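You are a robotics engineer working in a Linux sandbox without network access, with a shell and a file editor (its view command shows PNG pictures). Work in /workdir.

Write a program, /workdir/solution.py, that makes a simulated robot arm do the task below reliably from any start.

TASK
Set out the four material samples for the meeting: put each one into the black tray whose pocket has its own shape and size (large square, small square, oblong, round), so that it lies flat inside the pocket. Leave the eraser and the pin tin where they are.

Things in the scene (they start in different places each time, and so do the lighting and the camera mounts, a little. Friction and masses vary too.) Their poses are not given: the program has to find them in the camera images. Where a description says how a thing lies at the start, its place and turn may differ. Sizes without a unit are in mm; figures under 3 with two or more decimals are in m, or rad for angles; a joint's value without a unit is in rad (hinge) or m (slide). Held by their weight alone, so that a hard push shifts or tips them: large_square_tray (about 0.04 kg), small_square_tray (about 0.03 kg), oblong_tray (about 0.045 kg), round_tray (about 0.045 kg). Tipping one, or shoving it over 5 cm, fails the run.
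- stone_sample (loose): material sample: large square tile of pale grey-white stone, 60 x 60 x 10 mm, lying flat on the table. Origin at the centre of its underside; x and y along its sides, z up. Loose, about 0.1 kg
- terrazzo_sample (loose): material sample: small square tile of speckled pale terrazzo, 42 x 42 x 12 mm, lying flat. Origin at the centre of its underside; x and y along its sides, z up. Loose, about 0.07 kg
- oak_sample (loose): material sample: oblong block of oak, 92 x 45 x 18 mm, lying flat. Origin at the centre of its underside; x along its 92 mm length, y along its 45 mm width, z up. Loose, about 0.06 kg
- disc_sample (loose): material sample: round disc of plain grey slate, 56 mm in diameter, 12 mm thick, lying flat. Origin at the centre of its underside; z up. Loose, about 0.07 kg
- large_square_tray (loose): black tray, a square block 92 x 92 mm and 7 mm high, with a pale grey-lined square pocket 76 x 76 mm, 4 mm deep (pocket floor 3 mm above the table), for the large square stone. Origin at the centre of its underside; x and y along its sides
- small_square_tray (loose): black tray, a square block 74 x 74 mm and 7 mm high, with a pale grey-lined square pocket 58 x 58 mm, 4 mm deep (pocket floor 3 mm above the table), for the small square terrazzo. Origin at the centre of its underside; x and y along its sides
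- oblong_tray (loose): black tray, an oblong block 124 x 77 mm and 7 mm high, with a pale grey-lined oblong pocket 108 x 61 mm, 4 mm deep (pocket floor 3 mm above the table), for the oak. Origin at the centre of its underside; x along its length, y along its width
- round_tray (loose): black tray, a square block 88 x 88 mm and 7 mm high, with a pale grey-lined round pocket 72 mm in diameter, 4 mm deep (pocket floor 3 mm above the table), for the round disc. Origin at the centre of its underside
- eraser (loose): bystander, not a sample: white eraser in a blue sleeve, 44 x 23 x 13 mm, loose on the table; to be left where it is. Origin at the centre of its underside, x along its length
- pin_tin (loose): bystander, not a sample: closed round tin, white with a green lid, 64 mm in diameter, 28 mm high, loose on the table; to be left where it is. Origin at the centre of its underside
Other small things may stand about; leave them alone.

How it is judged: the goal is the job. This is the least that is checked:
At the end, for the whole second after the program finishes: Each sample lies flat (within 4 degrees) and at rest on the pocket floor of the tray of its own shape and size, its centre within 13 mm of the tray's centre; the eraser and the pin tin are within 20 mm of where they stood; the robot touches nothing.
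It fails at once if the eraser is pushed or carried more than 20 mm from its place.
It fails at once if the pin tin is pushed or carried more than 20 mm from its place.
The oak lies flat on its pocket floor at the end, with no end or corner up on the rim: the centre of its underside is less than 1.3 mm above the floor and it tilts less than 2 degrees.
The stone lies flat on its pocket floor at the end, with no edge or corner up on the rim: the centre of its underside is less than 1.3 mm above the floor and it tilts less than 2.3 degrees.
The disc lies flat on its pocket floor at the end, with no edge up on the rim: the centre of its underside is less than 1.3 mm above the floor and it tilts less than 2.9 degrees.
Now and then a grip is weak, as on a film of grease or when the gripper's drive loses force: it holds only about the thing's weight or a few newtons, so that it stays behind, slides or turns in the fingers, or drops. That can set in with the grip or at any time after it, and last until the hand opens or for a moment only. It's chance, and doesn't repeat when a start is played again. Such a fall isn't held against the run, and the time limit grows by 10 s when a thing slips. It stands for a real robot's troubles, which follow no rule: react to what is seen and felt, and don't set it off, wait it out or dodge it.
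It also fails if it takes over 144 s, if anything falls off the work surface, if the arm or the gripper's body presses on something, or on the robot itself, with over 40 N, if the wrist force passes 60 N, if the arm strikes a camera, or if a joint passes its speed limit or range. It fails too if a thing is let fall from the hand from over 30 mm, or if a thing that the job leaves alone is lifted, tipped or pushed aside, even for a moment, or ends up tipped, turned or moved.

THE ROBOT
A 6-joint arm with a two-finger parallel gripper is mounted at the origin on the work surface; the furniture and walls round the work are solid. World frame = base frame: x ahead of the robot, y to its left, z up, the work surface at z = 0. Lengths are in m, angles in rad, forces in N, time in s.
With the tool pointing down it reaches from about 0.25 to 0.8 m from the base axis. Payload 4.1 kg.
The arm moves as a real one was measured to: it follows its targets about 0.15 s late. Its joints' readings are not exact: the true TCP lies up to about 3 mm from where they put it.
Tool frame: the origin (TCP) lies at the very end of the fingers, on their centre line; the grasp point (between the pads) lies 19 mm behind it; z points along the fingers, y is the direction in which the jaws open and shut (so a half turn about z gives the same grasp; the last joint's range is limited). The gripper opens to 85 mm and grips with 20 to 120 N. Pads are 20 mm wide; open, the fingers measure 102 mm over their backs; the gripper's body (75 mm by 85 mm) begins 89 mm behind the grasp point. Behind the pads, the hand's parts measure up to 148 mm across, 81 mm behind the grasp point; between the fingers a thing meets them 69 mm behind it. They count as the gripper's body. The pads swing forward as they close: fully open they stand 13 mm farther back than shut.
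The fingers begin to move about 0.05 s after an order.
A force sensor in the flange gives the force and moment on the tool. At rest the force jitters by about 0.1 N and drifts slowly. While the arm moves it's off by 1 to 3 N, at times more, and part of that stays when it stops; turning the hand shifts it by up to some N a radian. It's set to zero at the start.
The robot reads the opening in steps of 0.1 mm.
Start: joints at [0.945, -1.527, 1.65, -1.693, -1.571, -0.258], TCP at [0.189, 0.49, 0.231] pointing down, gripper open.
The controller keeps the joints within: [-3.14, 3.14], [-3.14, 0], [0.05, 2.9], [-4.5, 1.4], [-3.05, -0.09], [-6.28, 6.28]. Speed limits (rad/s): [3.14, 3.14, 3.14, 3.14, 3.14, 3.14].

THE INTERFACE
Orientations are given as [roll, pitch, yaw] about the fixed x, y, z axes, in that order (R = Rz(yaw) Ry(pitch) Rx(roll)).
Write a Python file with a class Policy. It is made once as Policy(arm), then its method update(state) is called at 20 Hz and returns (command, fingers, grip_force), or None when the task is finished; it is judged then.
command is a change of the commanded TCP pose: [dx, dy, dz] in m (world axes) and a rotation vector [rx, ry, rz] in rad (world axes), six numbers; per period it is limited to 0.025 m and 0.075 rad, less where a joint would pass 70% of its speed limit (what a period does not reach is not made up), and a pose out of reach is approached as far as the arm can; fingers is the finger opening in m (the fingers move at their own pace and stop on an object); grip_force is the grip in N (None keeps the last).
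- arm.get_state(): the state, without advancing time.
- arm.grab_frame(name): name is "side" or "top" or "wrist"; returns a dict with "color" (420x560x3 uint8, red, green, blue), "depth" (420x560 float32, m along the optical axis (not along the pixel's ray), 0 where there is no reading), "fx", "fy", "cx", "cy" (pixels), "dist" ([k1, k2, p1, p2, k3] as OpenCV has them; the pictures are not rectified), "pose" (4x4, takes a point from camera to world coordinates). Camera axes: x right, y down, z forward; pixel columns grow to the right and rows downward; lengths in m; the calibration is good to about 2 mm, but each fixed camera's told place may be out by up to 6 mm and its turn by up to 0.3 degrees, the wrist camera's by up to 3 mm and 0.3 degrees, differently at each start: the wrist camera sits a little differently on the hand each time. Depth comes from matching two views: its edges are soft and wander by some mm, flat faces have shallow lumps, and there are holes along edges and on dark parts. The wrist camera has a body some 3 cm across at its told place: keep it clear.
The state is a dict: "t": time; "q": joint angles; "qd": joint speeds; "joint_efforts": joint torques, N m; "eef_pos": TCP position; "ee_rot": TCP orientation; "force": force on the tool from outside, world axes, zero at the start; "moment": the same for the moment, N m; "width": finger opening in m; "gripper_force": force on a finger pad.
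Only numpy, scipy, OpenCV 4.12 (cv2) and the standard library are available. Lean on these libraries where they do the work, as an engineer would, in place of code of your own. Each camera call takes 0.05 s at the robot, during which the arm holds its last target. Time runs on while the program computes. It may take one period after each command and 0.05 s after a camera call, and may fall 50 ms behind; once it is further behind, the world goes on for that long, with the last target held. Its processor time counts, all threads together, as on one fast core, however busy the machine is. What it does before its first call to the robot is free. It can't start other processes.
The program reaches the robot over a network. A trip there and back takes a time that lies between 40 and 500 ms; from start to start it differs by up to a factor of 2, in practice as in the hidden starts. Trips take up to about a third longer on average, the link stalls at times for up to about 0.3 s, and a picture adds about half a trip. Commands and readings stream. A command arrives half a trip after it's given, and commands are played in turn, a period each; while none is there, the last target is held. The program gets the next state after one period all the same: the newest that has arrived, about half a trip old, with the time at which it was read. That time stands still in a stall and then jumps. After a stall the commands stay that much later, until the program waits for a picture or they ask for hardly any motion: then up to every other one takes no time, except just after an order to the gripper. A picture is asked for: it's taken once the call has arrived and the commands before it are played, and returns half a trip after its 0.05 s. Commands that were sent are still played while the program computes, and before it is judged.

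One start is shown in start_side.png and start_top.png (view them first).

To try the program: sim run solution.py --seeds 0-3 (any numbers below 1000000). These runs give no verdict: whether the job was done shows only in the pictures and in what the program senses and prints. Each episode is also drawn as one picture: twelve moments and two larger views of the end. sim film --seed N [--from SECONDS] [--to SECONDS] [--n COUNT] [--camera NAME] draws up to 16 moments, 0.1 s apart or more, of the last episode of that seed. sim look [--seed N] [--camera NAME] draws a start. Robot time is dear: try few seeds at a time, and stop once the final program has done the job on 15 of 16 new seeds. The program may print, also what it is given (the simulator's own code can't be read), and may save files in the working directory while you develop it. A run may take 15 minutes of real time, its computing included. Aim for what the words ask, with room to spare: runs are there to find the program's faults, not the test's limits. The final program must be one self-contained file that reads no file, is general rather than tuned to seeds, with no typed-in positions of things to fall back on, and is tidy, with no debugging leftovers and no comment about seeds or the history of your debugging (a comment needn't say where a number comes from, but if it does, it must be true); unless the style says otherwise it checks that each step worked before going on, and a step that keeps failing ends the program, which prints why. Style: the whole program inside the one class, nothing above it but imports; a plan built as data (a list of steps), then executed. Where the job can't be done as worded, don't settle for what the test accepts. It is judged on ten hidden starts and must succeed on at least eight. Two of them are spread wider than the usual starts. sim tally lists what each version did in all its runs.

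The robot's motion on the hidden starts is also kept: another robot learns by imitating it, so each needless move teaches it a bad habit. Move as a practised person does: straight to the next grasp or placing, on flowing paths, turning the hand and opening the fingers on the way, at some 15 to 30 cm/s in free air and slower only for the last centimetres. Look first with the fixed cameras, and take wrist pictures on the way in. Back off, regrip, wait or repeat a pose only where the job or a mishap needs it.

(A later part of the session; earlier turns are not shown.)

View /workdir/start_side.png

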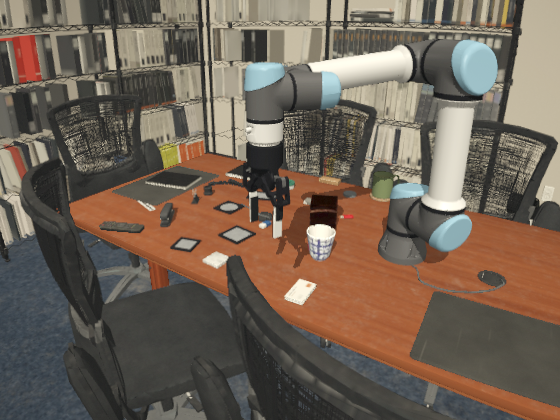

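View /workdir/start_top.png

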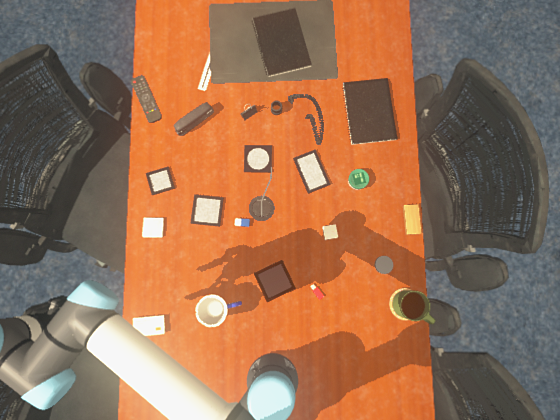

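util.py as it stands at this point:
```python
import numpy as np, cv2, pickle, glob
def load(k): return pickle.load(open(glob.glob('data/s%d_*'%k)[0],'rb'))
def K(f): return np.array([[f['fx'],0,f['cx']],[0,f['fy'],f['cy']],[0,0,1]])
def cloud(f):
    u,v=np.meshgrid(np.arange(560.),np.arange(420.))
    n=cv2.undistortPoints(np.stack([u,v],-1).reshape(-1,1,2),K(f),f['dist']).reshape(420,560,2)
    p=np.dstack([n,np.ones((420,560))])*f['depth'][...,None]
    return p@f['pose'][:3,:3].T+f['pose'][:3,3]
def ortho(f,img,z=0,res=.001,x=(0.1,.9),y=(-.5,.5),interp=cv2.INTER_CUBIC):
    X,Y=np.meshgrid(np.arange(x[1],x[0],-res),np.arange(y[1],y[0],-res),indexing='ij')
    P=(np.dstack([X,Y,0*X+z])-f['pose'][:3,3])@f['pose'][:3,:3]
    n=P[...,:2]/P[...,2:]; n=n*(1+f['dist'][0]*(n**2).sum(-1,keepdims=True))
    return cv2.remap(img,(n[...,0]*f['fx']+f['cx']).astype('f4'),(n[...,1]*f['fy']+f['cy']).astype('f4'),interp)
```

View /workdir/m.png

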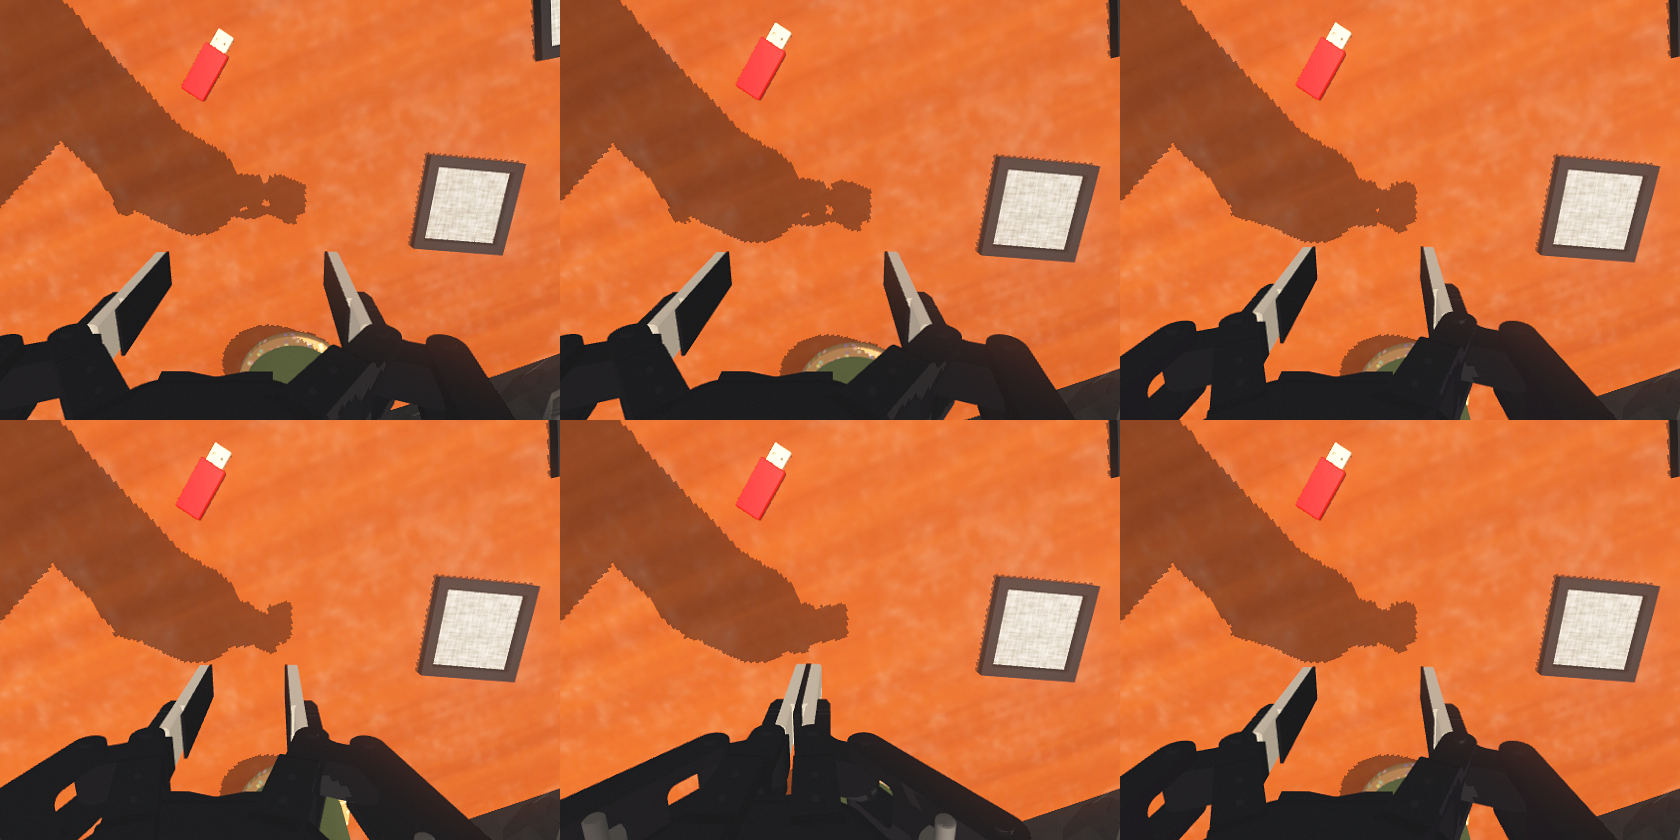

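```bash
cd /workdir; cat > solution.py <<'E'
import itertools
from types import SimpleNamespace

import cv2
import numpy as np
from scipy.interpolate import BSpline
from scipy.spatial.transform import Rotation


class Policy:
    """Puts four material samples into their trays.

    The top camera gives the layout, from which a list of steps is built. Wrist
    pictures on the way in give each grasp and placing, and one more checks the
    seating. Steps are generators that yield one command a period; a step that
    fails raises StepFailed and recovery steps are put into the plan.
    The hand always points down, so its pose is a position and a yaw.
    """

    class StepFailed(Exception):
        """A step's check failed; the message says how."""

    # Outlines are (length, width), or (diameter,) when round. `symmetry` is the
    # turn that maps a sample onto itself, `bite` how far the pads reach down its sides.
    SAMPLES = {
        "stone": SimpleNamespace(outline=(0.060, 0.060), height=0.010, bite=0.0053, colour="pale",
                                 symmetry=np.pi / 2, pocket=(0.076, 0.076), tray=(0.092, 0.092)),
        "terrazzo": SimpleNamespace(outline=(0.042, 0.042), height=0.012, bite=0.0065, colour="pale",
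                                    symmetry=np.pi / 2, pocket=(0.058, 0.058), tray=(0.074, 0.074)),
        "oak": SimpleNamespace(outline=(0.092, 0.045), height=0.018, bite=0.0115, colour="oak",
                               symmetry=np.pi, pocket=(0.108, 0.061), tray=(0.124, 0.077)),
        "disc": SimpleNamespace(outline=(0.056,), height=0.012, bite=0.0065, colour="pale",
                                symmetry=np.pi / 2, pocket=(0.072,), tray=(0.088, 0.088)),
    }
    FLOOR, RIM = 0.003, 0.007           # heights of a tray's pocket floor and rim

    PERIOD = 0.05
    CRUISE, ACCEL, YAW_RATE = 0.28, 0.9, 1.1
    PASSING, LANDING = 0.06, 0.015      # speeds through a picture pose and at a set-down
    HOVER, SEARCH_HOVER = 0.04, 0.10    # fingertip heights for wrist pictures
    REACH = (0.27, 0.80)
    MAX_YAW = 4.2                       # keeps the last joint inside its range
    TALL = 0.12                         # height assumed for cups and pots, whose thin rims read low

    MAX_OPENING, FINGER = 0.085, 0.0085
    GRIP, BUMP = 35.0, 12.0
    MAX_FAILURES = 5

    def __init__(self, arm):
        self.arm = arm
        self.rays = {}                  # camera -> viewing ray of each pixel
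        self.samples, self.trays = {}, {}   # name -> pose as last seen
        self.clutter = np.empty((0, 3))     # points on everything but the samples
        self.astray = set()             # samples whose place is known only roughly
        self.held = None                # name of the sample in the hand
        self.opening = self.MAX_OPENING
        self.plan = [(self._survey, None), (self._plan_job, None)]
        self.state = self.position = self.yaw = self.home = self.commands = None

    def update(self, state):
        self.state = state
        if self.commands is None:
            self.position, self.yaw = np.array(state["eef_pos"]), state["ee_rot"][2]
            self.home = self.position.copy()
            self.commands = self._execute()
        command = next(self.commands, None)
        return None if command is None else (command, self.opening, self.GRIP)

    # ------------------------------------------------------------------ plan

    def _execute(self):
        failures = dict.fromkeys([None, *self.SAMPLES], 0)
        while self.plan:
            step, name = self.plan.pop(0)
            try:
                yield from step(name) or ()
            except self.StepFailed as reason:
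                failures[name] += 1
                print(f"{self.state['t']:.1f} s, {name or 'layout'}: {reason}")
                if failures[name] >= self.MAX_FAILURES:
                    print(f"Giving up after {failures[name]} failures: {reason}")
                    yield from self._withdraw(None)
                    return
                self._replan(step, name)
        print("All four samples are seated in their trays.")

    def _plan_job(self, _):
        """Orders the samples for the least empty travel."""
        def empty_travel(order):
            starts = [self.position[:2]] + [self.trays[n].xy for n in order]
            return sum(np.linalg.norm(self.samples[n].xy - p) for n, p in zip(order, starts))

        for name in min(itertools.permutations(self.SAMPLES), key=empty_travel):
            self.plan += self._transfer(name)
        self.plan.append((self._withdraw, None))

    def _transfer(self, name):
        return [(step, name) for step in (self._reach, self._grasp, self._carry, self._place, self._inspect)]

    def _replan(self, failed, name):
        look_again = [(self._stand_aside, name), (self._survey, name)]
        if name is None:
            self.plan = look_again + self.plan
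            return
        if self.held:
            recovery = look_again + [(self._carry, name), (self._place, name), (self._inspect, name)]
        elif failed == self._survey or (failed == self._reach and name in self.astray):
            recovery = look_again + self._transfer(name)
        else:
            self.astray.add(name)
            recovery = self._transfer(name)
        self.plan = recovery + [entry for entry in self.plan if entry[1] != name]

    # ----------------------------------------------------------------- steps

    def _survey(self, name):
        """Finds things with the top camera: all of them, or one sample or its tray again."""
        view = self._look("top")
        wanted = [(n, is_tray) for n in self.SAMPLES for is_tray in (True, False)]
        if name is not None:
            wanted = [(name, self.held is not None)]
        found = self._find_layout(view, wanted)
        for (n, is_tray), pose in found.items():
            (self.trays if is_tray else self.samples)[n] = pose
        missing = [n + " tray" * is_tray for n, is_tray in wanted
                   if (n, is_tray) not in found
                   and (name is not None or n not in (self.trays if is_tray else self.samples))]
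        if name is None:
            self._map_clutter(view)
        if missing:
            raise self.StepFailed("the top camera does not show the " + ", ".join(missing))

    def _stand_aside(self, _):
        """Takes the arm out of the top camera's way, to the side it is not on already."""
        at_home = np.linalg.norm(self.position - self.home) < 0.05
        yield from self._travel(self.home * [1, -1 if at_home else 1, 1], self.yaw)

    def _reach(self, name):
        """Moves over the sample, opening on the way, and finds it with the wrist camera."""
        astray = name in self.astray
        sample, opening = self.samples[name], self._approach_opening(name)
        yaw, height = self.yaw, self.SEARCH_HOVER
        if not astray:
            yaw = self._choose_grasp(name, self._obstacles(name), margin=0.015).yaw
            height = self.HOVER + self.SAMPLES[name].height - self._setback(opening)
        yield from self._travel(np.r_[sample.xy, height], yaw, opening, self.PASSING)
        self.view = self._look("wrist")
        if astray:
            sample = self._find_sample(self.view, name, sample.xy, 0.15, np.arange(0, 0.031, 0.005))
        else:
            sample = self._find_sample(self.view, name, sample.xy, 0.03, [0], sample.yaw)
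        if sample is None:
            raise self.StepFailed("not in the wrist picture")
        self.samples[name] = sample
        self.astray.discard(name)

    def _grasp(self, name):
        spec, sample = self.SAMPLES[name], self.samples[name]
        tall = self.clutter[self.clutter[:, 2] >= self.TALL]
        grasp = self._choose_grasp(name, np.vstack([tall, self._neighbours(self.view, name)]), margin=0.004)
        if grasp.blocked:
            raise self.StepFailed("no room for the fingers")
        # The joints put the table at zero and the camera at view.table; they err about equally.
        goal = np.r_[sample.xy, self.view.table / 2 + grasp.tips - self._setback(spec.outline[-1])]
        if np.linalg.norm(sample.xy - self.position[:2]) > 0.03 or abs(grasp.yaw - self.yaw) > 0.3:
            yield from self._travel(goal + [0, 0, self.HOVER], grasp.yaw, end_speed=self.PASSING)
        yield from self._descend(goal, grasp.yaw)

        self.opening = 0.0
        deadline, firm = self.state["t"] + 2.0, 0
        while firm < 2 and self.state["t"] < deadline and self.state["width"] > spec.outline[-1] - 0.005:
            yield np.zeros(6)
            firm = firm + 1 if self.state["gripper_force"] > self.GRIP / 2 else 0
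        if firm < 2 or abs(self.state["width"] - spec.outline[-1]) > 0.004:
            reason = f"bad grip ({self.state['width'] * 1000:.1f} mm, {self.state['gripper_force']:.0f} N)"
            yield from self._release(self._approach_opening(name))
            raise self.StepFailed(reason)
        self.held = name
        self.hang = grasp.tips - (sample.top - spec.height) - self._setback(spec.outline[-1])
        self.twist = sample.yaw - self.yaw

    def _carry(self, name):
        """Brings the sample over its tray, turned to fit the pocket."""
        spec, tray = self.SAMPLES[name], self.trays[name]
        obstacles = self._obstacles(name)
        tips = self.FLOOR + spec.height

        def cost(yaw):
            room = self._room(obstacles, [np.r_[tray.xy, tips]], [yaw], spec.outline[-1] + 0.012)
            return abs(yaw - self.yaw) + 200 * max(0.0, 0.015 - room)

        yaw = min(self._yaw_options(spec, tray.yaw - self.twist), key=cost)
        yield from self._travel(np.r_[tray.xy, self.HOVER + self.hang], yaw, end_speed=self.PASSING)

    def _place(self, name):
        """Sees sample and pocket in one wrist picture, lowers the one into the other and lets go."""
        spec = self.SAMPLES[name]
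        view = self._look("wrist")
        self._check_hold()
        underside = view.hand[2] - self.hang - view.table / 2
        sample = self._find_sample(view, name, view.hand[:2], 0.025, underside - np.array([0, 0.006]),
                                   self.yaw + self.twist)
        if sample is None:
            yield from self._pause(0.3)
            raise self.StepFailed("not seen in the hand")
        tray = self._find_tray(view, name)
        if tray is None:
            raise self.StepFailed("its tray is not in the wrist picture")
        self.trays[name] = tray

        turn = self._wrap(tray.yaw - sample.yaw, spec.symmetry) if len(spec.outline) == 2 else 0.0
        offset = self._rotate(sample.xy - view.hand[:2], turn)
        lowest = sample.top - spec.height - self._droop(spec, sample)
        seated = view.hand[2] - (lowest - self.FLOOR) + 0.0006
        over_rim = max(view.table, 0.0) + self.RIM + 0.0005 - self._setback(spec.outline[-1])
        try:
            yield from self._descend(np.r_[tray.xy - offset, max(seated, over_rim)], self.yaw + turn)
            yield from self._pause(0.15)
        except self.StepFailed as reason:
            if self.held is None:
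                raise
            print(f"{name}: {reason}, letting go there")
        self.samples[name] = SimpleNamespace(xy=tray.xy, yaw=tray.yaw, top=self.FLOOR + spec.height)
        yield from self._release(spec.outline[-1] + 0.012)

    def _inspect(self, name):
        """Checks, before the hand leaves, that the sample lies flat on the pocket floor."""
        spec, tray = self.SAMPLES[name], self.trays[name]
        sample = self._find_sample(self._look("wrist"), name, tray.xy, 0.025, [self.FLOOR], tray.yaw)
        if sample is None:
            raise self.StepFailed("not seen in its pocket")
        self.samples[name] = sample
        raised = sample.top - spec.height - self.FLOOR
        tilt = np.degrees(np.arctan(np.linalg.norm(sample.slope)))
        off_centre = np.linalg.norm(sample.xy - tray.xy)
        if raised > 0.0013 or tilt > 2.5 or off_centre > 0.011:
            raise self.StepFailed(f"not seated ({raised * 1000:.1f} mm up, tilted {tilt:.1f} deg, "
                                  f"{off_centre * 1000:.0f} mm off centre)")

    def _withdraw(self, _):
        yield from self._follow(self._curve([self.position, self.position + [0, 0, 0.07]]), self.yaw)

    # ------------------------------------------------------------------ hand

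    @staticmethod
    def _setback(opening):
        """How far the fingertips stand behind the TCP: they swing on a link as they open."""
        link, pivot = 0.057, 0.006
        return np.sqrt(link ** 2 - pivot ** 2) - np.sqrt(link ** 2 - (opening / 2 - pivot) ** 2)

    def _approach_opening(self, name):
        return min(self.SAMPLES[name].outline[-1] + 0.022, self.MAX_OPENING)

    def _release(self, opening):
        self.held, self.opening = None, opening
        yield from self._pause(0.2)

    def _check_hold(self):
        """Fails once the fingers close past the sample, noting where it was lost."""
        name = self.held
        if name and self.state["width"] < self.SAMPLES[name].outline[-1] - 0.004:
            self.samples[name].xy = np.array(self.state["eef_pos"][:2])
            self.held, self.opening = None, self._approach_opening(name)
            raise self.StepFailed("slipped out of the fingers")

    def _yaw_options(self, spec, aligned):
        """Hand yaws that suit a sample's shape, given one that does."""
        if len(spec.outline) == 1:
            yaws = self.yaw + np.pi / 12 * np.arange(-6, 7)
        else:
            yaws = self.yaw + self._wrap(aligned - self.yaw, spec.symmetry) + spec.symmetry * np.arange(-1, 2)
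        return yaws[np.abs(yaws) < self.MAX_YAW]

    def _choose_grasp(self, name, obstacles, margin):
        """The grasp with room for the fingers that needs the least turning; shallower only if need be."""
        spec, sample = self.SAMPLES[name], self.samples[name]
        obstacles = obstacles[np.linalg.norm(obstacles[:, :2] - sample.xy, axis=1) < 0.12]
        options = []
        for yaw, bite in itertools.product(self._yaw_options(spec, sample.yaw), (spec.bite, spec.bite / 2)):
            tips = sample.top - bite
            room = self._room(obstacles, [np.r_[sample.xy, tips]], [yaw], self._approach_opening(name))
            cost = abs(yaw - self.yaw) + 2 * (bite < spec.bite) + 1000 * max(0.0, margin - room)
            options.append(SimpleNamespace(yaw=yaw, tips=tips, cost=cost, blocked=room < -0.005))
        return min(options, key=lambda option: option.cost)

    def _room(self, obstacles, tips, yaws, opening, load=None):
        """Least sideways gap between obstacle points and the hand, over several fingertip poses."""
        parts = [((0.020, opening + 2 * self.FINGER), 0.0),      # (outline, underside above the tips)
                 ((0.040, opening + 0.050), 0.035),
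                 ((0.075, 0.148), 0.075)]
        if load is not None:
            parts.append((load.outline, load.bite - load.height))
        room = np.inf
        for tip, yaw in zip(tips, yaws):
            points = obstacles[obstacles[:, 2] > tip[2] - 0.01]
            local = self._rotate(points[:, :2] - tip[:2], -yaw)
            for outline, underside in parts:
                gaps = self._distance(outline, local[points[:, 2] > tip[2] + underside])
                room = gaps.min(initial=room)
        return room

    def _obstacles(self, but):
        """Clutter points and points on every sample but one."""
        points = [self.clutter]
        grid = self._grid(0.05, 0.005).reshape(-1, 2)
        for name, sample in self.samples.items():
            if name != but:
                inside = grid[self._distance(self.SAMPLES[name].outline, grid) < 0]
                xy = sample.xy + self._rotate(inside, sample.yaw)
                points.append(np.c_[xy, np.full(len(xy), sample.top)])
        return np.vstack(points)

    # ---------------------------------------------------------------- motion

    def _travel(self, goal, yaw, opening=None, end_speed=0.0):
        """Takes the shortest arc to the goal that clears everything on the table."""
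        start, span = self.position, goal[:2] - self.position[:2]
        if np.linalg.norm(goal[:2]) > self.REACH[1]:
            raise self.StepFailed("out of reach")
        length = np.linalg.norm(span)
        sideways = self._rotate(span, np.pi / 2) / max(length, 1e-6)
        lowest_top = max(min(goal[2], self.SEARCH_HOVER), self.HOVER) + min(0.025, 0.1 * length)
        routes = []
        for rise, bow in itertools.product((0, 0.025, 0.06, 0.1), (0, 0.05, -0.05, 0.1, -0.1, 0.16, -0.16)):
            top = lowest_top + rise
            corners = [start]
            if start[2] < self.HOVER / 2:
                corners += [start + [0, 0, 0.005], np.r_[start[:2], top]]
            for share in (0.3, 0.7):
                height = max(top, start[2] + share * (goal[2] - start[2]))
                corners.append(np.r_[start[:2] + share * span + bow * sideways, height])
            path = self._curve(corners + [np.r_[goal[:2], max(top, goal[2])], goal])
            if np.linalg.norm(path[:, :2], axis=1).min() > self.REACH[0] or bow == rise == 0:
                routes.append(path)
        routes.sort(key=lambda path: self._arc_length(path)[-1])

        obstacles = self._obstacles(self.held)
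        obstacles = obstacles[obstacles[:, 2] > 0.015]
        load = self.SAMPLES.get(self.held)
        width = load.outline[-1] if load else max(self.opening, opening or 0.0)
        best, best_room = None, -np.inf
        for path in routes:
            aloft = np.flatnonzero(path[:, 2] > start[2] + 0.025 if start[2] < self.HOVER / 2 else path[:, 2])[::3]
            room = self._room(obstacles, path[aloft] - [0, 0, 0.01], self._yaw_along(path, yaw)[aloft], width, load)
            if room > best_room + 0.002:
                best, best_room = path, room
            if room > 0.02:
                break
        yield from self._follow(best, yaw, opening=opening, end_speed=end_speed)

    def _descend(self, goal, yaw):
        """Lines up while still high, then comes straight down and slows for the last centimetres."""
        drop = np.array([0, 0, self.position[2] - goal[2]])
        path = self._curve([self.position, goal + 0.75 * drop, goal + 0.4 * drop, goal])
        yield from self._follow(path, yaw, start_speed=self.PASSING, landing=True)

    def _follow(self, path, yaw, opening=None, start_speed=0.0, end_speed=0.0, landing=False):
        """Streams a path within the speed limits, watching the grip and the wrist force."""
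        s, yaws = self._arc_length(path), self._yaw_along(path, yaw, landing)
        bend = np.linalg.norm(np.gradient(np.gradient(path, s, axis=0), s, axis=0), axis=1)
        limit = np.minimum(self.CRUISE, np.sqrt(1.5 * self.ACCEL / (bend + 1e-6)))
        limit = np.minimum(limit, self.YAW_RATE / (np.abs(np.gradient(yaws, s)) + 1e-6))
        if landing:
            limit = np.minimum(limit, self.LANDING + 6.0 * (s[-1] - s))
        else:
            limit[-1] = min(limit[-1], end_speed)
        limit[0] = min(limit[0], start_speed)
        speed = np.sqrt(np.min(limit ** 2 + 2 * self.ACCEL * np.abs(s[:, None] - s), axis=1))
        times = np.r_[0, np.cumsum(2 * np.diff(s) / (speed[1:] + speed[:-1]))]
        ticks = np.linspace(0, times[-1], int(np.ceil(times[-1] / self.PERIOD)) + 1)[1:]
        poses = np.column_stack([np.interp(ticks, times, axis) for axis in np.c_[path, yaws].T])

        free_force, command = self.state["force"][2], np.zeros(6)
        for pose in poses:
            try:
                self._check_hold()
            except self.StepFailed:
                for share in (0.75, 0.5, 0.25):
                    yield self._move_to(self.position + share * command[:3], self.yaw + share * command[5])
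                raise
            if landing and self.state["force"][2] - free_force > self.BUMP:
                yield self._move_to(np.r_[self.position[:2], self.state["eef_pos"][2] + 0.001], self.yaw)
                raise self.StepFailed("touched down early")
            if opening is not None and pose[2] > 0.025:
                self.opening = opening
            command = self._move_to(pose[:3], pose[3])
            yield command

    def _move_to(self, position, yaw):
        command = np.r_[position - self.position, 0, 0, yaw - self.yaw]
        self.position, self.yaw = position, yaw
        return command

    def _pause(self, seconds):
        for _ in range(round(seconds / self.PERIOD)):
            self._check_hold()
            yield np.zeros(6)

    def _yaw_along(self, path, yaw, landing=False):
        """Spreads a turn over a path, leaving out the stretch where the fingers are among things."""
        s = self._arc_length(path)
        begin = 0.025 if path[0, 2] < self.HOVER / 2 and not landing else 0.0
        share = np.clip((s - begin) / ((0.6 if landing else 1.0) * s[-1] - begin), 0, 1)
        return self.yaw + (yaw - self.yaw) * share ** 2 * (3 - 2 * share)

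    @classmethod
    def _curve(cls, corners):
        """Evenly spaced points on a spline that rounds off a polygon's corners."""
        degree = min(2, len(corners) - 1)
        knots = np.r_[[0] * degree, np.linspace(0, 1, len(corners) - degree + 1), [1] * degree]
        dense = BSpline(knots, np.array(corners), degree)(np.linspace(0, 1, 400))
        s = cls._arc_length(dense)
        return np.column_stack([np.interp(np.linspace(0, s[-1], 120), s, axis) for axis in dense.T])

    @staticmethod
    def _arc_length(path):
        return np.r_[0, np.cumsum(np.linalg.norm(np.diff(path, axis=0), axis=1))]

    # ---------------------------------------------------------------- vision

    def _look(self, camera):
        """Takes a picture and levels it on the table, so that its heights are above the table."""
        frame = self.arm.grab_frame(camera)
        self.state = self.arm.get_state()
        matrix = np.array([[frame["fx"], 0, frame["cx"]], [0, frame["fy"], frame["cy"]], [0, 0, 1]])
        depth, pose = frame["depth"], np.array(frame["pose"])
        if camera not in self.rays:
            pixels = np.float32(np.dstack(np.indices(depth.shape)[::-1]))
            rays = cv2.undistortPoints(pixels.reshape(-1, 1, 2), matrix, frame["dist"]).reshape(pixels.shape)
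            self.rays[camera] = np.dstack([rays, np.ones_like(depth)])
        local = self.rays[camera] * np.where(depth > 0, depth, np.nan)[..., None]

        points = cv2.transform(local[::4, ::4], pose[:3]).reshape(-1, 3)
        colours = np.float32(frame["color"][::4, ::4]).reshape(-1, 3)
        bare = (np.abs(points[:, 2]) < 0.02) & (colours[:, 0] > 1.5 * colours[:, 1])
        if bare.sum() < 100:
            raise self.StepFailed(f"the {camera} camera does not show the table")
        hand = None
        pivot = points[bare, :2].mean(axis=0)
        if camera == "wrist":
            hand = self._hand_at(pose)
            pivot = hand[:2]
        table, slope = self._fit_plane(points[bare], pivot)
        level = Rotation.from_rotvec([-slope[1], slope[0], 0]).as_matrix()
        pose[:3, 3] = level @ (pose[:3, 3] - np.r_[pivot, table]) + np.r_[pivot, 0]
        pose[:3, :3] = level @ pose[:3, :3]
        return SimpleNamespace(colour=frame["color"], points=cv2.transform(local, pose[:3]), pose=pose,
                               matrix=matrix, dist=frame["dist"], table=table, hand=hand,
                               wood=np.median(colours[bare], axis=0))

    def _hand_at(self, camera_pose):
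        """The TCP at the moment of a wrist picture, which may catch the arm still moving."""
        return camera_pose[:3, :3] @ self.TCP_IN_CAMERA + camera_pose[:3, 3]

    def _rectify(self, view, centre, half, step, height, slope=(0.0, 0.0)):
        """Colours seen on a square patch of a plane, and how far above the plane the seen surface is."""
        grid = self._grid(half, step)
        plane = np.dstack([grid + centre, height + grid @ slope]).astype(np.float32)
        local = cv2.transform(plane, np.linalg.inv(view.pose)[:3])
        ray = local[..., :2] / local[..., 2:]
        r2 = np.minimum(ray[..., :1] ** 2 + ray[..., 1:] ** 2, 2.0)
        ray = ray * (1 + view.dist[0] * r2 + view.dist[1] * r2 ** 2)
        pixels = cv2.transform(np.float32(ray), view.matrix[:2])
        colour = cv2.remap(view.colour, pixels, None, cv2.INTER_LINEAR)
        seen = cv2.remap(view.points, pixels, None, cv2.INTER_NEAREST, borderValue=(np.inf,) * 3)
        return colour, seen[..., 2] - plane[..., 2], seen

    @staticmethod
    def _classify(colour, wood, step):
        """Soft maps of pale, dark, oak and table-coloured pixels, from ratios that shadows leave alone."""
        def ramp(value, low, high):
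            return np.clip((value - low) / (high - low), 0, 1)

        red, green, blue = cv2.split(np.float32(colour) + 1)
        wood_green, wood_blue = float(wood[1] / wood[0]), float(wood[2] / wood[0])
        grey = ramp(blue / red, wood_blue + 0.2, wood_blue + 0.35)
        oak = ramp(green / red, wood_green + 0.1, wood_green + 0.2) * ramp((green - blue) / red, 0.14, 0.22)
        neutral = grey * (1 - oak) * (1 - ramp(np.maximum(green, blue) / red, 1.3, 1.5))
        window = 2 * round(0.014 / step) + 1
        brightest = np.maximum(cv2.dilate(blue, np.ones((window, window), np.uint8)), 90)
        bright = ramp(blue / brightest, 0.5, 0.7)
        return {"pale": neutral * bright, "dark": neutral * (1 - bright), "oak": oak,
                "table": (1 - grey) * (1 - oak)}

    def _stencil(self, spec, is_tray, yaw, step):
        """A thing's face, its surroundings and (for a tray) its rim, as channels of equal weight."""
        outline = spec.tray if is_tray else spec.outline
        grid = self._rotate(self._grid(self._extent(spec, is_tray), step), -yaw)

        def within(shape, grown=0.0):
            return np.clip(0.5 + (grown - self._distance(shape, grid)) / step, 0, 1)

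        body = within(outline)
        regions = [body, within(outline, 0.007) - body]
        if is_tray:
            regions[0] = within(spec.pocket)
            regions.append(body - regions[0])
        return np.float32(np.dstack([region / region.sum() for region in regions]) / len(regions))

    @staticmethod
    def _extent(spec, is_tray):
        return np.linalg.norm(spec.tray if is_tray else spec.outline) / 2 + 0.008

    def _match(self, evidence, spec, is_tray, centre, step, yaws, count=1):
        """The best separate fits of a stencil to evidence maps (+1 agrees, -1 disagrees, 0 unknown)."""
        if not is_tray and len(spec.outline) == 1:
            yaws = yaws[:1]
        evidence = np.float32(np.dstack(evidence))
        scores = np.array([cv2.matchTemplate(evidence, self._stencil(spec, is_tray, yaw, step), cv2.TM_CCORR)
                           for yaw in yaws])
        best, fits = scores.max(axis=0), []
        for _ in range(count):
            _, score, _, (column, row) = cv2.minMaxLoc(best)
            xy = centre + step * (np.array([column, row]) - (len(best) - 1) / 2)
            fits.append(SimpleNamespace(xy=xy, yaw=yaws[scores[:, row, column].argmax()], score=score))
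            cv2.circle(best, (column, row), round(0.04 / step), -1, cv2.FILLED)
        return fits

    def _match_colours(self, view, spec, is_tray, centre, radius, step, yaws, ceiling, count=1):
        """Fits a tray or sample by its colours, ignoring what stands higher than the ceiling."""
        height = (self.FLOOR + self.RIM) / 2 if is_tray else spec.height
        colour, above, _ = self._rectify(view, centre, radius + self._extent(spec, is_tray), step, height)
        classes = self._classify(colour, view.wood, step)
        visible = cv2.dilate(np.uint8(above > ceiling), np.ones((5, 5), np.uint8)) == 0
        layers = ("pale", "table", "dark") if is_tray else (spec.colour, "table")
        return self._match([(2 * classes[layer] - 1) * visible for layer in layers],
                           spec, is_tray, centre, step, yaws, count)

    def _find_layout(self, view, wanted):
        """Searches the whole reach for the wanted things; each spot goes to the shape that fits it best."""
        centre, radius = np.array([np.mean(self.REACH), 0.0]), 0.46
        candidates = []
        for name, is_tray in wanted:
            spec = self.SAMPLES[name]
            yaws = np.arange(0, spec.symmetry, np.radians(15))
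            for rough in self._match_colours(view, spec, is_tray, centre, radius, 0.005, yaws, 0.04, count=3):
                if self.REACH[0] < np.linalg.norm(rough.xy) < self.REACH[1]:
                    yaws = rough.yaw + np.radians(np.arange(-10, 11, 2.5))
                    fit, = self._match_colours(view, spec, is_tray, rough.xy, 0.008, 0.002, yaws, 0.04)
                    fit.top = self.RIM if is_tray else spec.height
                    candidates.append(((name, is_tray), fit))
        found = {}
        for key, fit in sorted(candidates, key=lambda candidate: -candidate[1].score):
            taken = any(np.linalg.norm(fit.xy - other.xy) < 0.04 for other in found.values())
            if fit.score > 0.45 and key not in found and not taken:
                found[key] = fit
        return found

    def _map_clutter(self, view):
        """Keeps as obstacles the points that stand out from the table in height or colour."""
        heights = cv2.medianBlur(np.nan_to_num(view.points[..., 2]), 3)
        coloured = np.uint8(self._classify(view.colour, view.wood, 0.003)["table"] < 0.5)
        coloured = cv2.morphologyEx(coloured, cv2.MORPH_OPEN, np.ones((3, 3), np.uint8)) > 0
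        keep = (heights > 0.025) | (coloured & (heights > -0.015))
        keep &= (heights < 0.16) & (np.abs(view.points[..., 2] - heights) < 0.02)
        points = np.c_[view.points[keep, :2], np.where(heights > 0.045, self.TALL, heights.clip(self.RIM))[keep]]
        for name, sample in self.samples.items():
            local = self._rotate(points[:, :2] - sample.xy, -sample.yaw)
            points = points[self._distance(self.SAMPLES[name].outline, local) > 0.008]
        reach = np.linalg.norm(points[:, :2], axis=1)
        points = points[(reach > 0.15) & (reach < self.REACH[1] + 0.08) & (points[:, 0] > 0)]
        points = points[np.argsort(-points[:, 2])]
        self.clutter = points[np.unique(np.round(points[:, :2] / 0.006), axis=0, return_index=True)[1]]

    def _find_tray(self, view, name):
        spec, tray = self.SAMPLES[name], self.trays[name]
        for radius, step, turns in ((0.03, 0.002, np.arange(-12, 13, 4)), (0.004, 0.001, np.arange(-3, 4))):
            tray, = self._match_colours(view, spec, True, tray.xy, radius, step, tray.yaw + np.radians(turns), 0.01)
        return tray if tray.score > 0.2 else None

    def _find_sample(self, view, name, centre, radius, undersides, yaw=None):
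        """Finds a sample's top face in a wrist picture, trying several heights for its underside."""
        spec = self.SAMPLES[name]

        def match(centre, radius, step, yaws, top, slope, tolerance):
            colour, above, seen = self._rectify(view, centre, radius + self._extent(spec, False), step, top, slope)
            classes = self._classify(colour, view.wood, step)
            right_colour = classes["oak"] if spec.colour == "oak" else classes["pale"] + classes["dark"]
            face = np.where(np.abs(above) < tolerance, 2 * right_colour - 1, 0) - (above <= -tolerance)
            fit, = self._match([face, -face], spec, False, centre, step, yaws)
            local = self._rotate(self._grid(radius + self._extent(spec, False), step) + centre - fit.xy, -fit.yaw)
            fit.points = seen[(self._distance(spec.outline, local) < -0.005) & (np.abs(above) < 2 * tolerance)]
            return fit

        turns = np.arange(0, spec.symmetry, np.radians(10)) if yaw is None else yaw + np.radians([0, -5, 5, -10, 10])
        step = 0.003 if yaw is None else 0.002
        fit = max((match(centre, radius, step, turns, underside + spec.height, (0.0, 0.0), 0.0045)
                   for underside in undersides), key=lambda fit: fit.score)
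        for radius, step, turns in ((0.012, 0.002, [0, -4, 4, -8, 8]), (0.004, 0.001, [0, -1, 1, -2, 2, -3, 3])):
            if len(fit.points) < 30:
                return None
            top, slope = self._fit_plane(fit.points, fit.xy)
            fit = match(fit.xy, radius, step, fit.yaw + np.radians(turns), top, slope, 0.0025)
        if fit.score < 0.5:
            return None
        fit.top, fit.slope = self._fit_plane(fit.points, fit.xy)
        return fit

    def _neighbours(self, view, name):
        """Points of a wrist picture on whatever lies round a sample, below the hand."""
        sample = self.samples[name]
        heights = cv2.erode(np.nan_to_num(view.points[..., 2]), np.ones((5, 5), np.uint8))[::3, ::3]
        points = view.points[::3, ::3]
        points = points[(heights > 0.003) & (points[..., 2] < min(0.035, view.hand[2]))]
        gaps = self._distance(self.SAMPLES[name].outline, self._rotate(points[:, :2] - sample.xy, -sample.yaw))
        return points[(gaps > 0.004) & (gaps < 0.07)]

    # -------------------------------------------------------------- geometry

    def _droop(self, spec, sample):
        """How far a tilted sample's lowest edge lies below its centre."""
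        slope = self._rotate(sample.slope, -sample.yaw)
        if len(spec.outline) == 1:
            return np.linalg.norm(slope) * spec.outline[0] / 2
        return np.abs(slope) @ spec.outline / 2

    @staticmethod
    def _fit_plane(points, origin):
        """Height at the origin and slope of a plane through the points, outliers left out."""
        terms, heights = np.c_[np.ones(len(points)), points[:, :2] - origin], points[:, 2]
        errors = np.abs(heights - np.median(heights))
        for _ in range(3):
            keep = errors <= 3 * np.median(errors)
            plane = np.linalg.lstsq(terms[keep], heights[keep], rcond=None)[0]
            errors = np.abs(heights - terms @ plane)
        return plane[0], plane[1:]

    @staticmethod
    def _distance(outline, points):
        """Signed distance of points from an outline centred on the origin (square round its corners)."""
        if len(outline) == 1:
            return np.hypot(points[..., 0], points[..., 1]) - outline[0] / 2
        return np.maximum(np.abs(points[..., 0]) - outline[0] / 2, np.abs(points[..., 1]) - outline[1] / 2)

    @staticmethod
    def _grid(half, step):
        axis = step * np.arange(-round(half / step), round(half / step) + 1)
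        return np.dstack(np.meshgrid(axis, axis))

    @staticmethod
    def _rotate(points, angle):
        cos, sin = np.cos(angle), np.sin(angle)
        return points @ np.array([[cos, sin], [-sin, cos]])

    @staticmethod
    def _wrap(angle, period):
        return (angle + period / 2) % period - period / 2
E
python3 - <<'E'
import sys; sys.path.insert(0,'/workdir')
import os; os.chdir('/workdir')
from util import *
d=load(0);p=d['wrist']['pose'];print(p[:3,:3].T@(d['st']['eef_pos']-p[:3,3]))
E
cat > t_top.py <<'E'
from util import *
import time,sys
cv2.setNumThreads(1)
from solution import Policy
class A:
    def __init__(s,d): s.d=d
    def grab_frame(s,n): return s.d[n]
    def get_state(s): return s.d['st']
ims=[]
for k in range(int(sys.argv[1]),int(sys.argv[2])):
    d=load(k);p=Policy(A(d));t=time.process_time()
    try: p._survey(None)
    except p.StepFailed as e: print('FAIL',e)
    print(k,round(time.process_time()-t,2),len(p.clutter),{n:round(v.score,2) for n,v in p.samples.items()},{n:round(v.score,2) for n,v in p.trays.items()})
    f=d['top'];a=ortho(f,f['color'][...,::-1].copy(),res=.0015,x=(.1,.85))
    px=lambda xy:(int((.5-xy[1])/.0015),int((.85-xy[0])/.0015))
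    for q in p.clutter: cv2.circle(a,px(q),1,(255,0,255) if q[2]>.1 else (255,255,0) if q[2]>.015 else (0,120,0),-1)
    for D,t in((p.samples,0),(p.trays,1)):
        for n,v in D.items():
            o=p.SAMPLES[n].tray if t else p.SAMPLES[n].outline
            c=p._rotate(np.array([[1,1],[1,-1],[-1,-1],[-1,1]])*np.array(o)/2,v.yaw)+v.xy
            cv2.polylines(a,[np.array([px(x) for x in c])],True,(255,0,0),1);cv2.putText(a,n[:2]+'T'*t,px(v.xy),0,.6,(0,0,0),2)
    ims.append(a)
cv2.imwrite('m.png',np.vstack([np.hstack(ims[i*3:i*3+3]) for i in range(len(ims)//3)]))
E
OMP_NUM_THREADS=1 python3 t_top.py 0 12
```

View /workdir/m.png

```text
[-0.01566423  0.02574886  0.2013196 ]
0 0.5 3454 {'oak': 0.87, 'disc': 0.86, 'stone': 0.7, 'terrazzo': 0.69} {'disc': 0.89, 'stone': 0.89, 'terrazzo': 0.86, 'oak': 0.86}
1 0.48 3448 {'oak': 0.85, 'disc': 0.82, 'stone': 0.71, 'terrazzo': 0.66} {'terrazzo': 0.88, 'oak': 0.88, 'stone': 0.88, 'disc': 0.78}
2 0.48 3720 {'oak': 0.83, 'disc': 0.81, 'terrazzo': 0.72, 'stone': 0.7} {'terrazzo': 0.87, 'oak': 0.86, 'disc': 0.85, 'stone': 0.84}
3 0.49 3355 {'oak': 0.92, 'disc': 0.85, 'terrazzo': 0.73, 'stone': 0.7} {'disc': 0.87, 'stone': 0.86, 'terrazzo': 0.86, 'oak': 0.86}
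4 0.49 3789 {'oak': 0.9, 'disc': 0.88, 'terrazzo': 0.7, 'stone': 0.65} {'stone': 0.88, 'terrazzo': 0.87, 'disc': 0.86, 'oak': 0.85}
5 0.49 3745 {'disc': 0.86, 'oak': 0.86, 'stone': 0.72, 'terrazzo': 0.7} {'oak': 0.89, 'stone': 0.89, 'disc': 0.88, 'terrazzo': 0.86}
6 0.5 3696 {'disc': 0.85, 'oak': 0.85, 'stone': 0.74, 'terrazzo': 0.68} {'stone': 0.88, 'terrazzo': 0.86, 'disc': 0.84, 'oak': 0.81}
7 0.48 3657 {'oak': 0.88, 'disc': 0.85, 'terrazzo': 0.75, 'stone': 0.73} {'stone': 0.89, 'terrazzo': 0.89, 'disc': 0.87, 'oak': 0.86}
8 0.46 3724 {'oak': 0.89, 'disc': 0.84, 'stone': 0.7, 'terrazzo': 0.68} {'terrazzo': 0.89, 'oak': 0.88, 'stone': 0.88, 'disc': 0.86}
9 0.47 3694 {'oak': 0.82, 'disc': 0.8, 'stone': 0.71, 'terrazzo': 0.66} {'terrazzo': 0.9, 'oak': 0.87, 'disc': 0.86, 'stone': 0.85}
10 0.5 3518 {'oak': 0.9, 'disc': 0.85, 'terrazzo': 0.71, 'stone': 0.65} {'oak': 0.9, 'disc': 0.88, 'terrazzo': 0.88, 'stone': 0.87}
11 0.49 3600 {'disc': 0.9, 'oak': 0.88, 'terrazzo': 0.74, 'stone': 0.71} {'terrazzo': 0.89, 'disc': 0.87, 'stone': 0.86, 'oak': 0.85}
```

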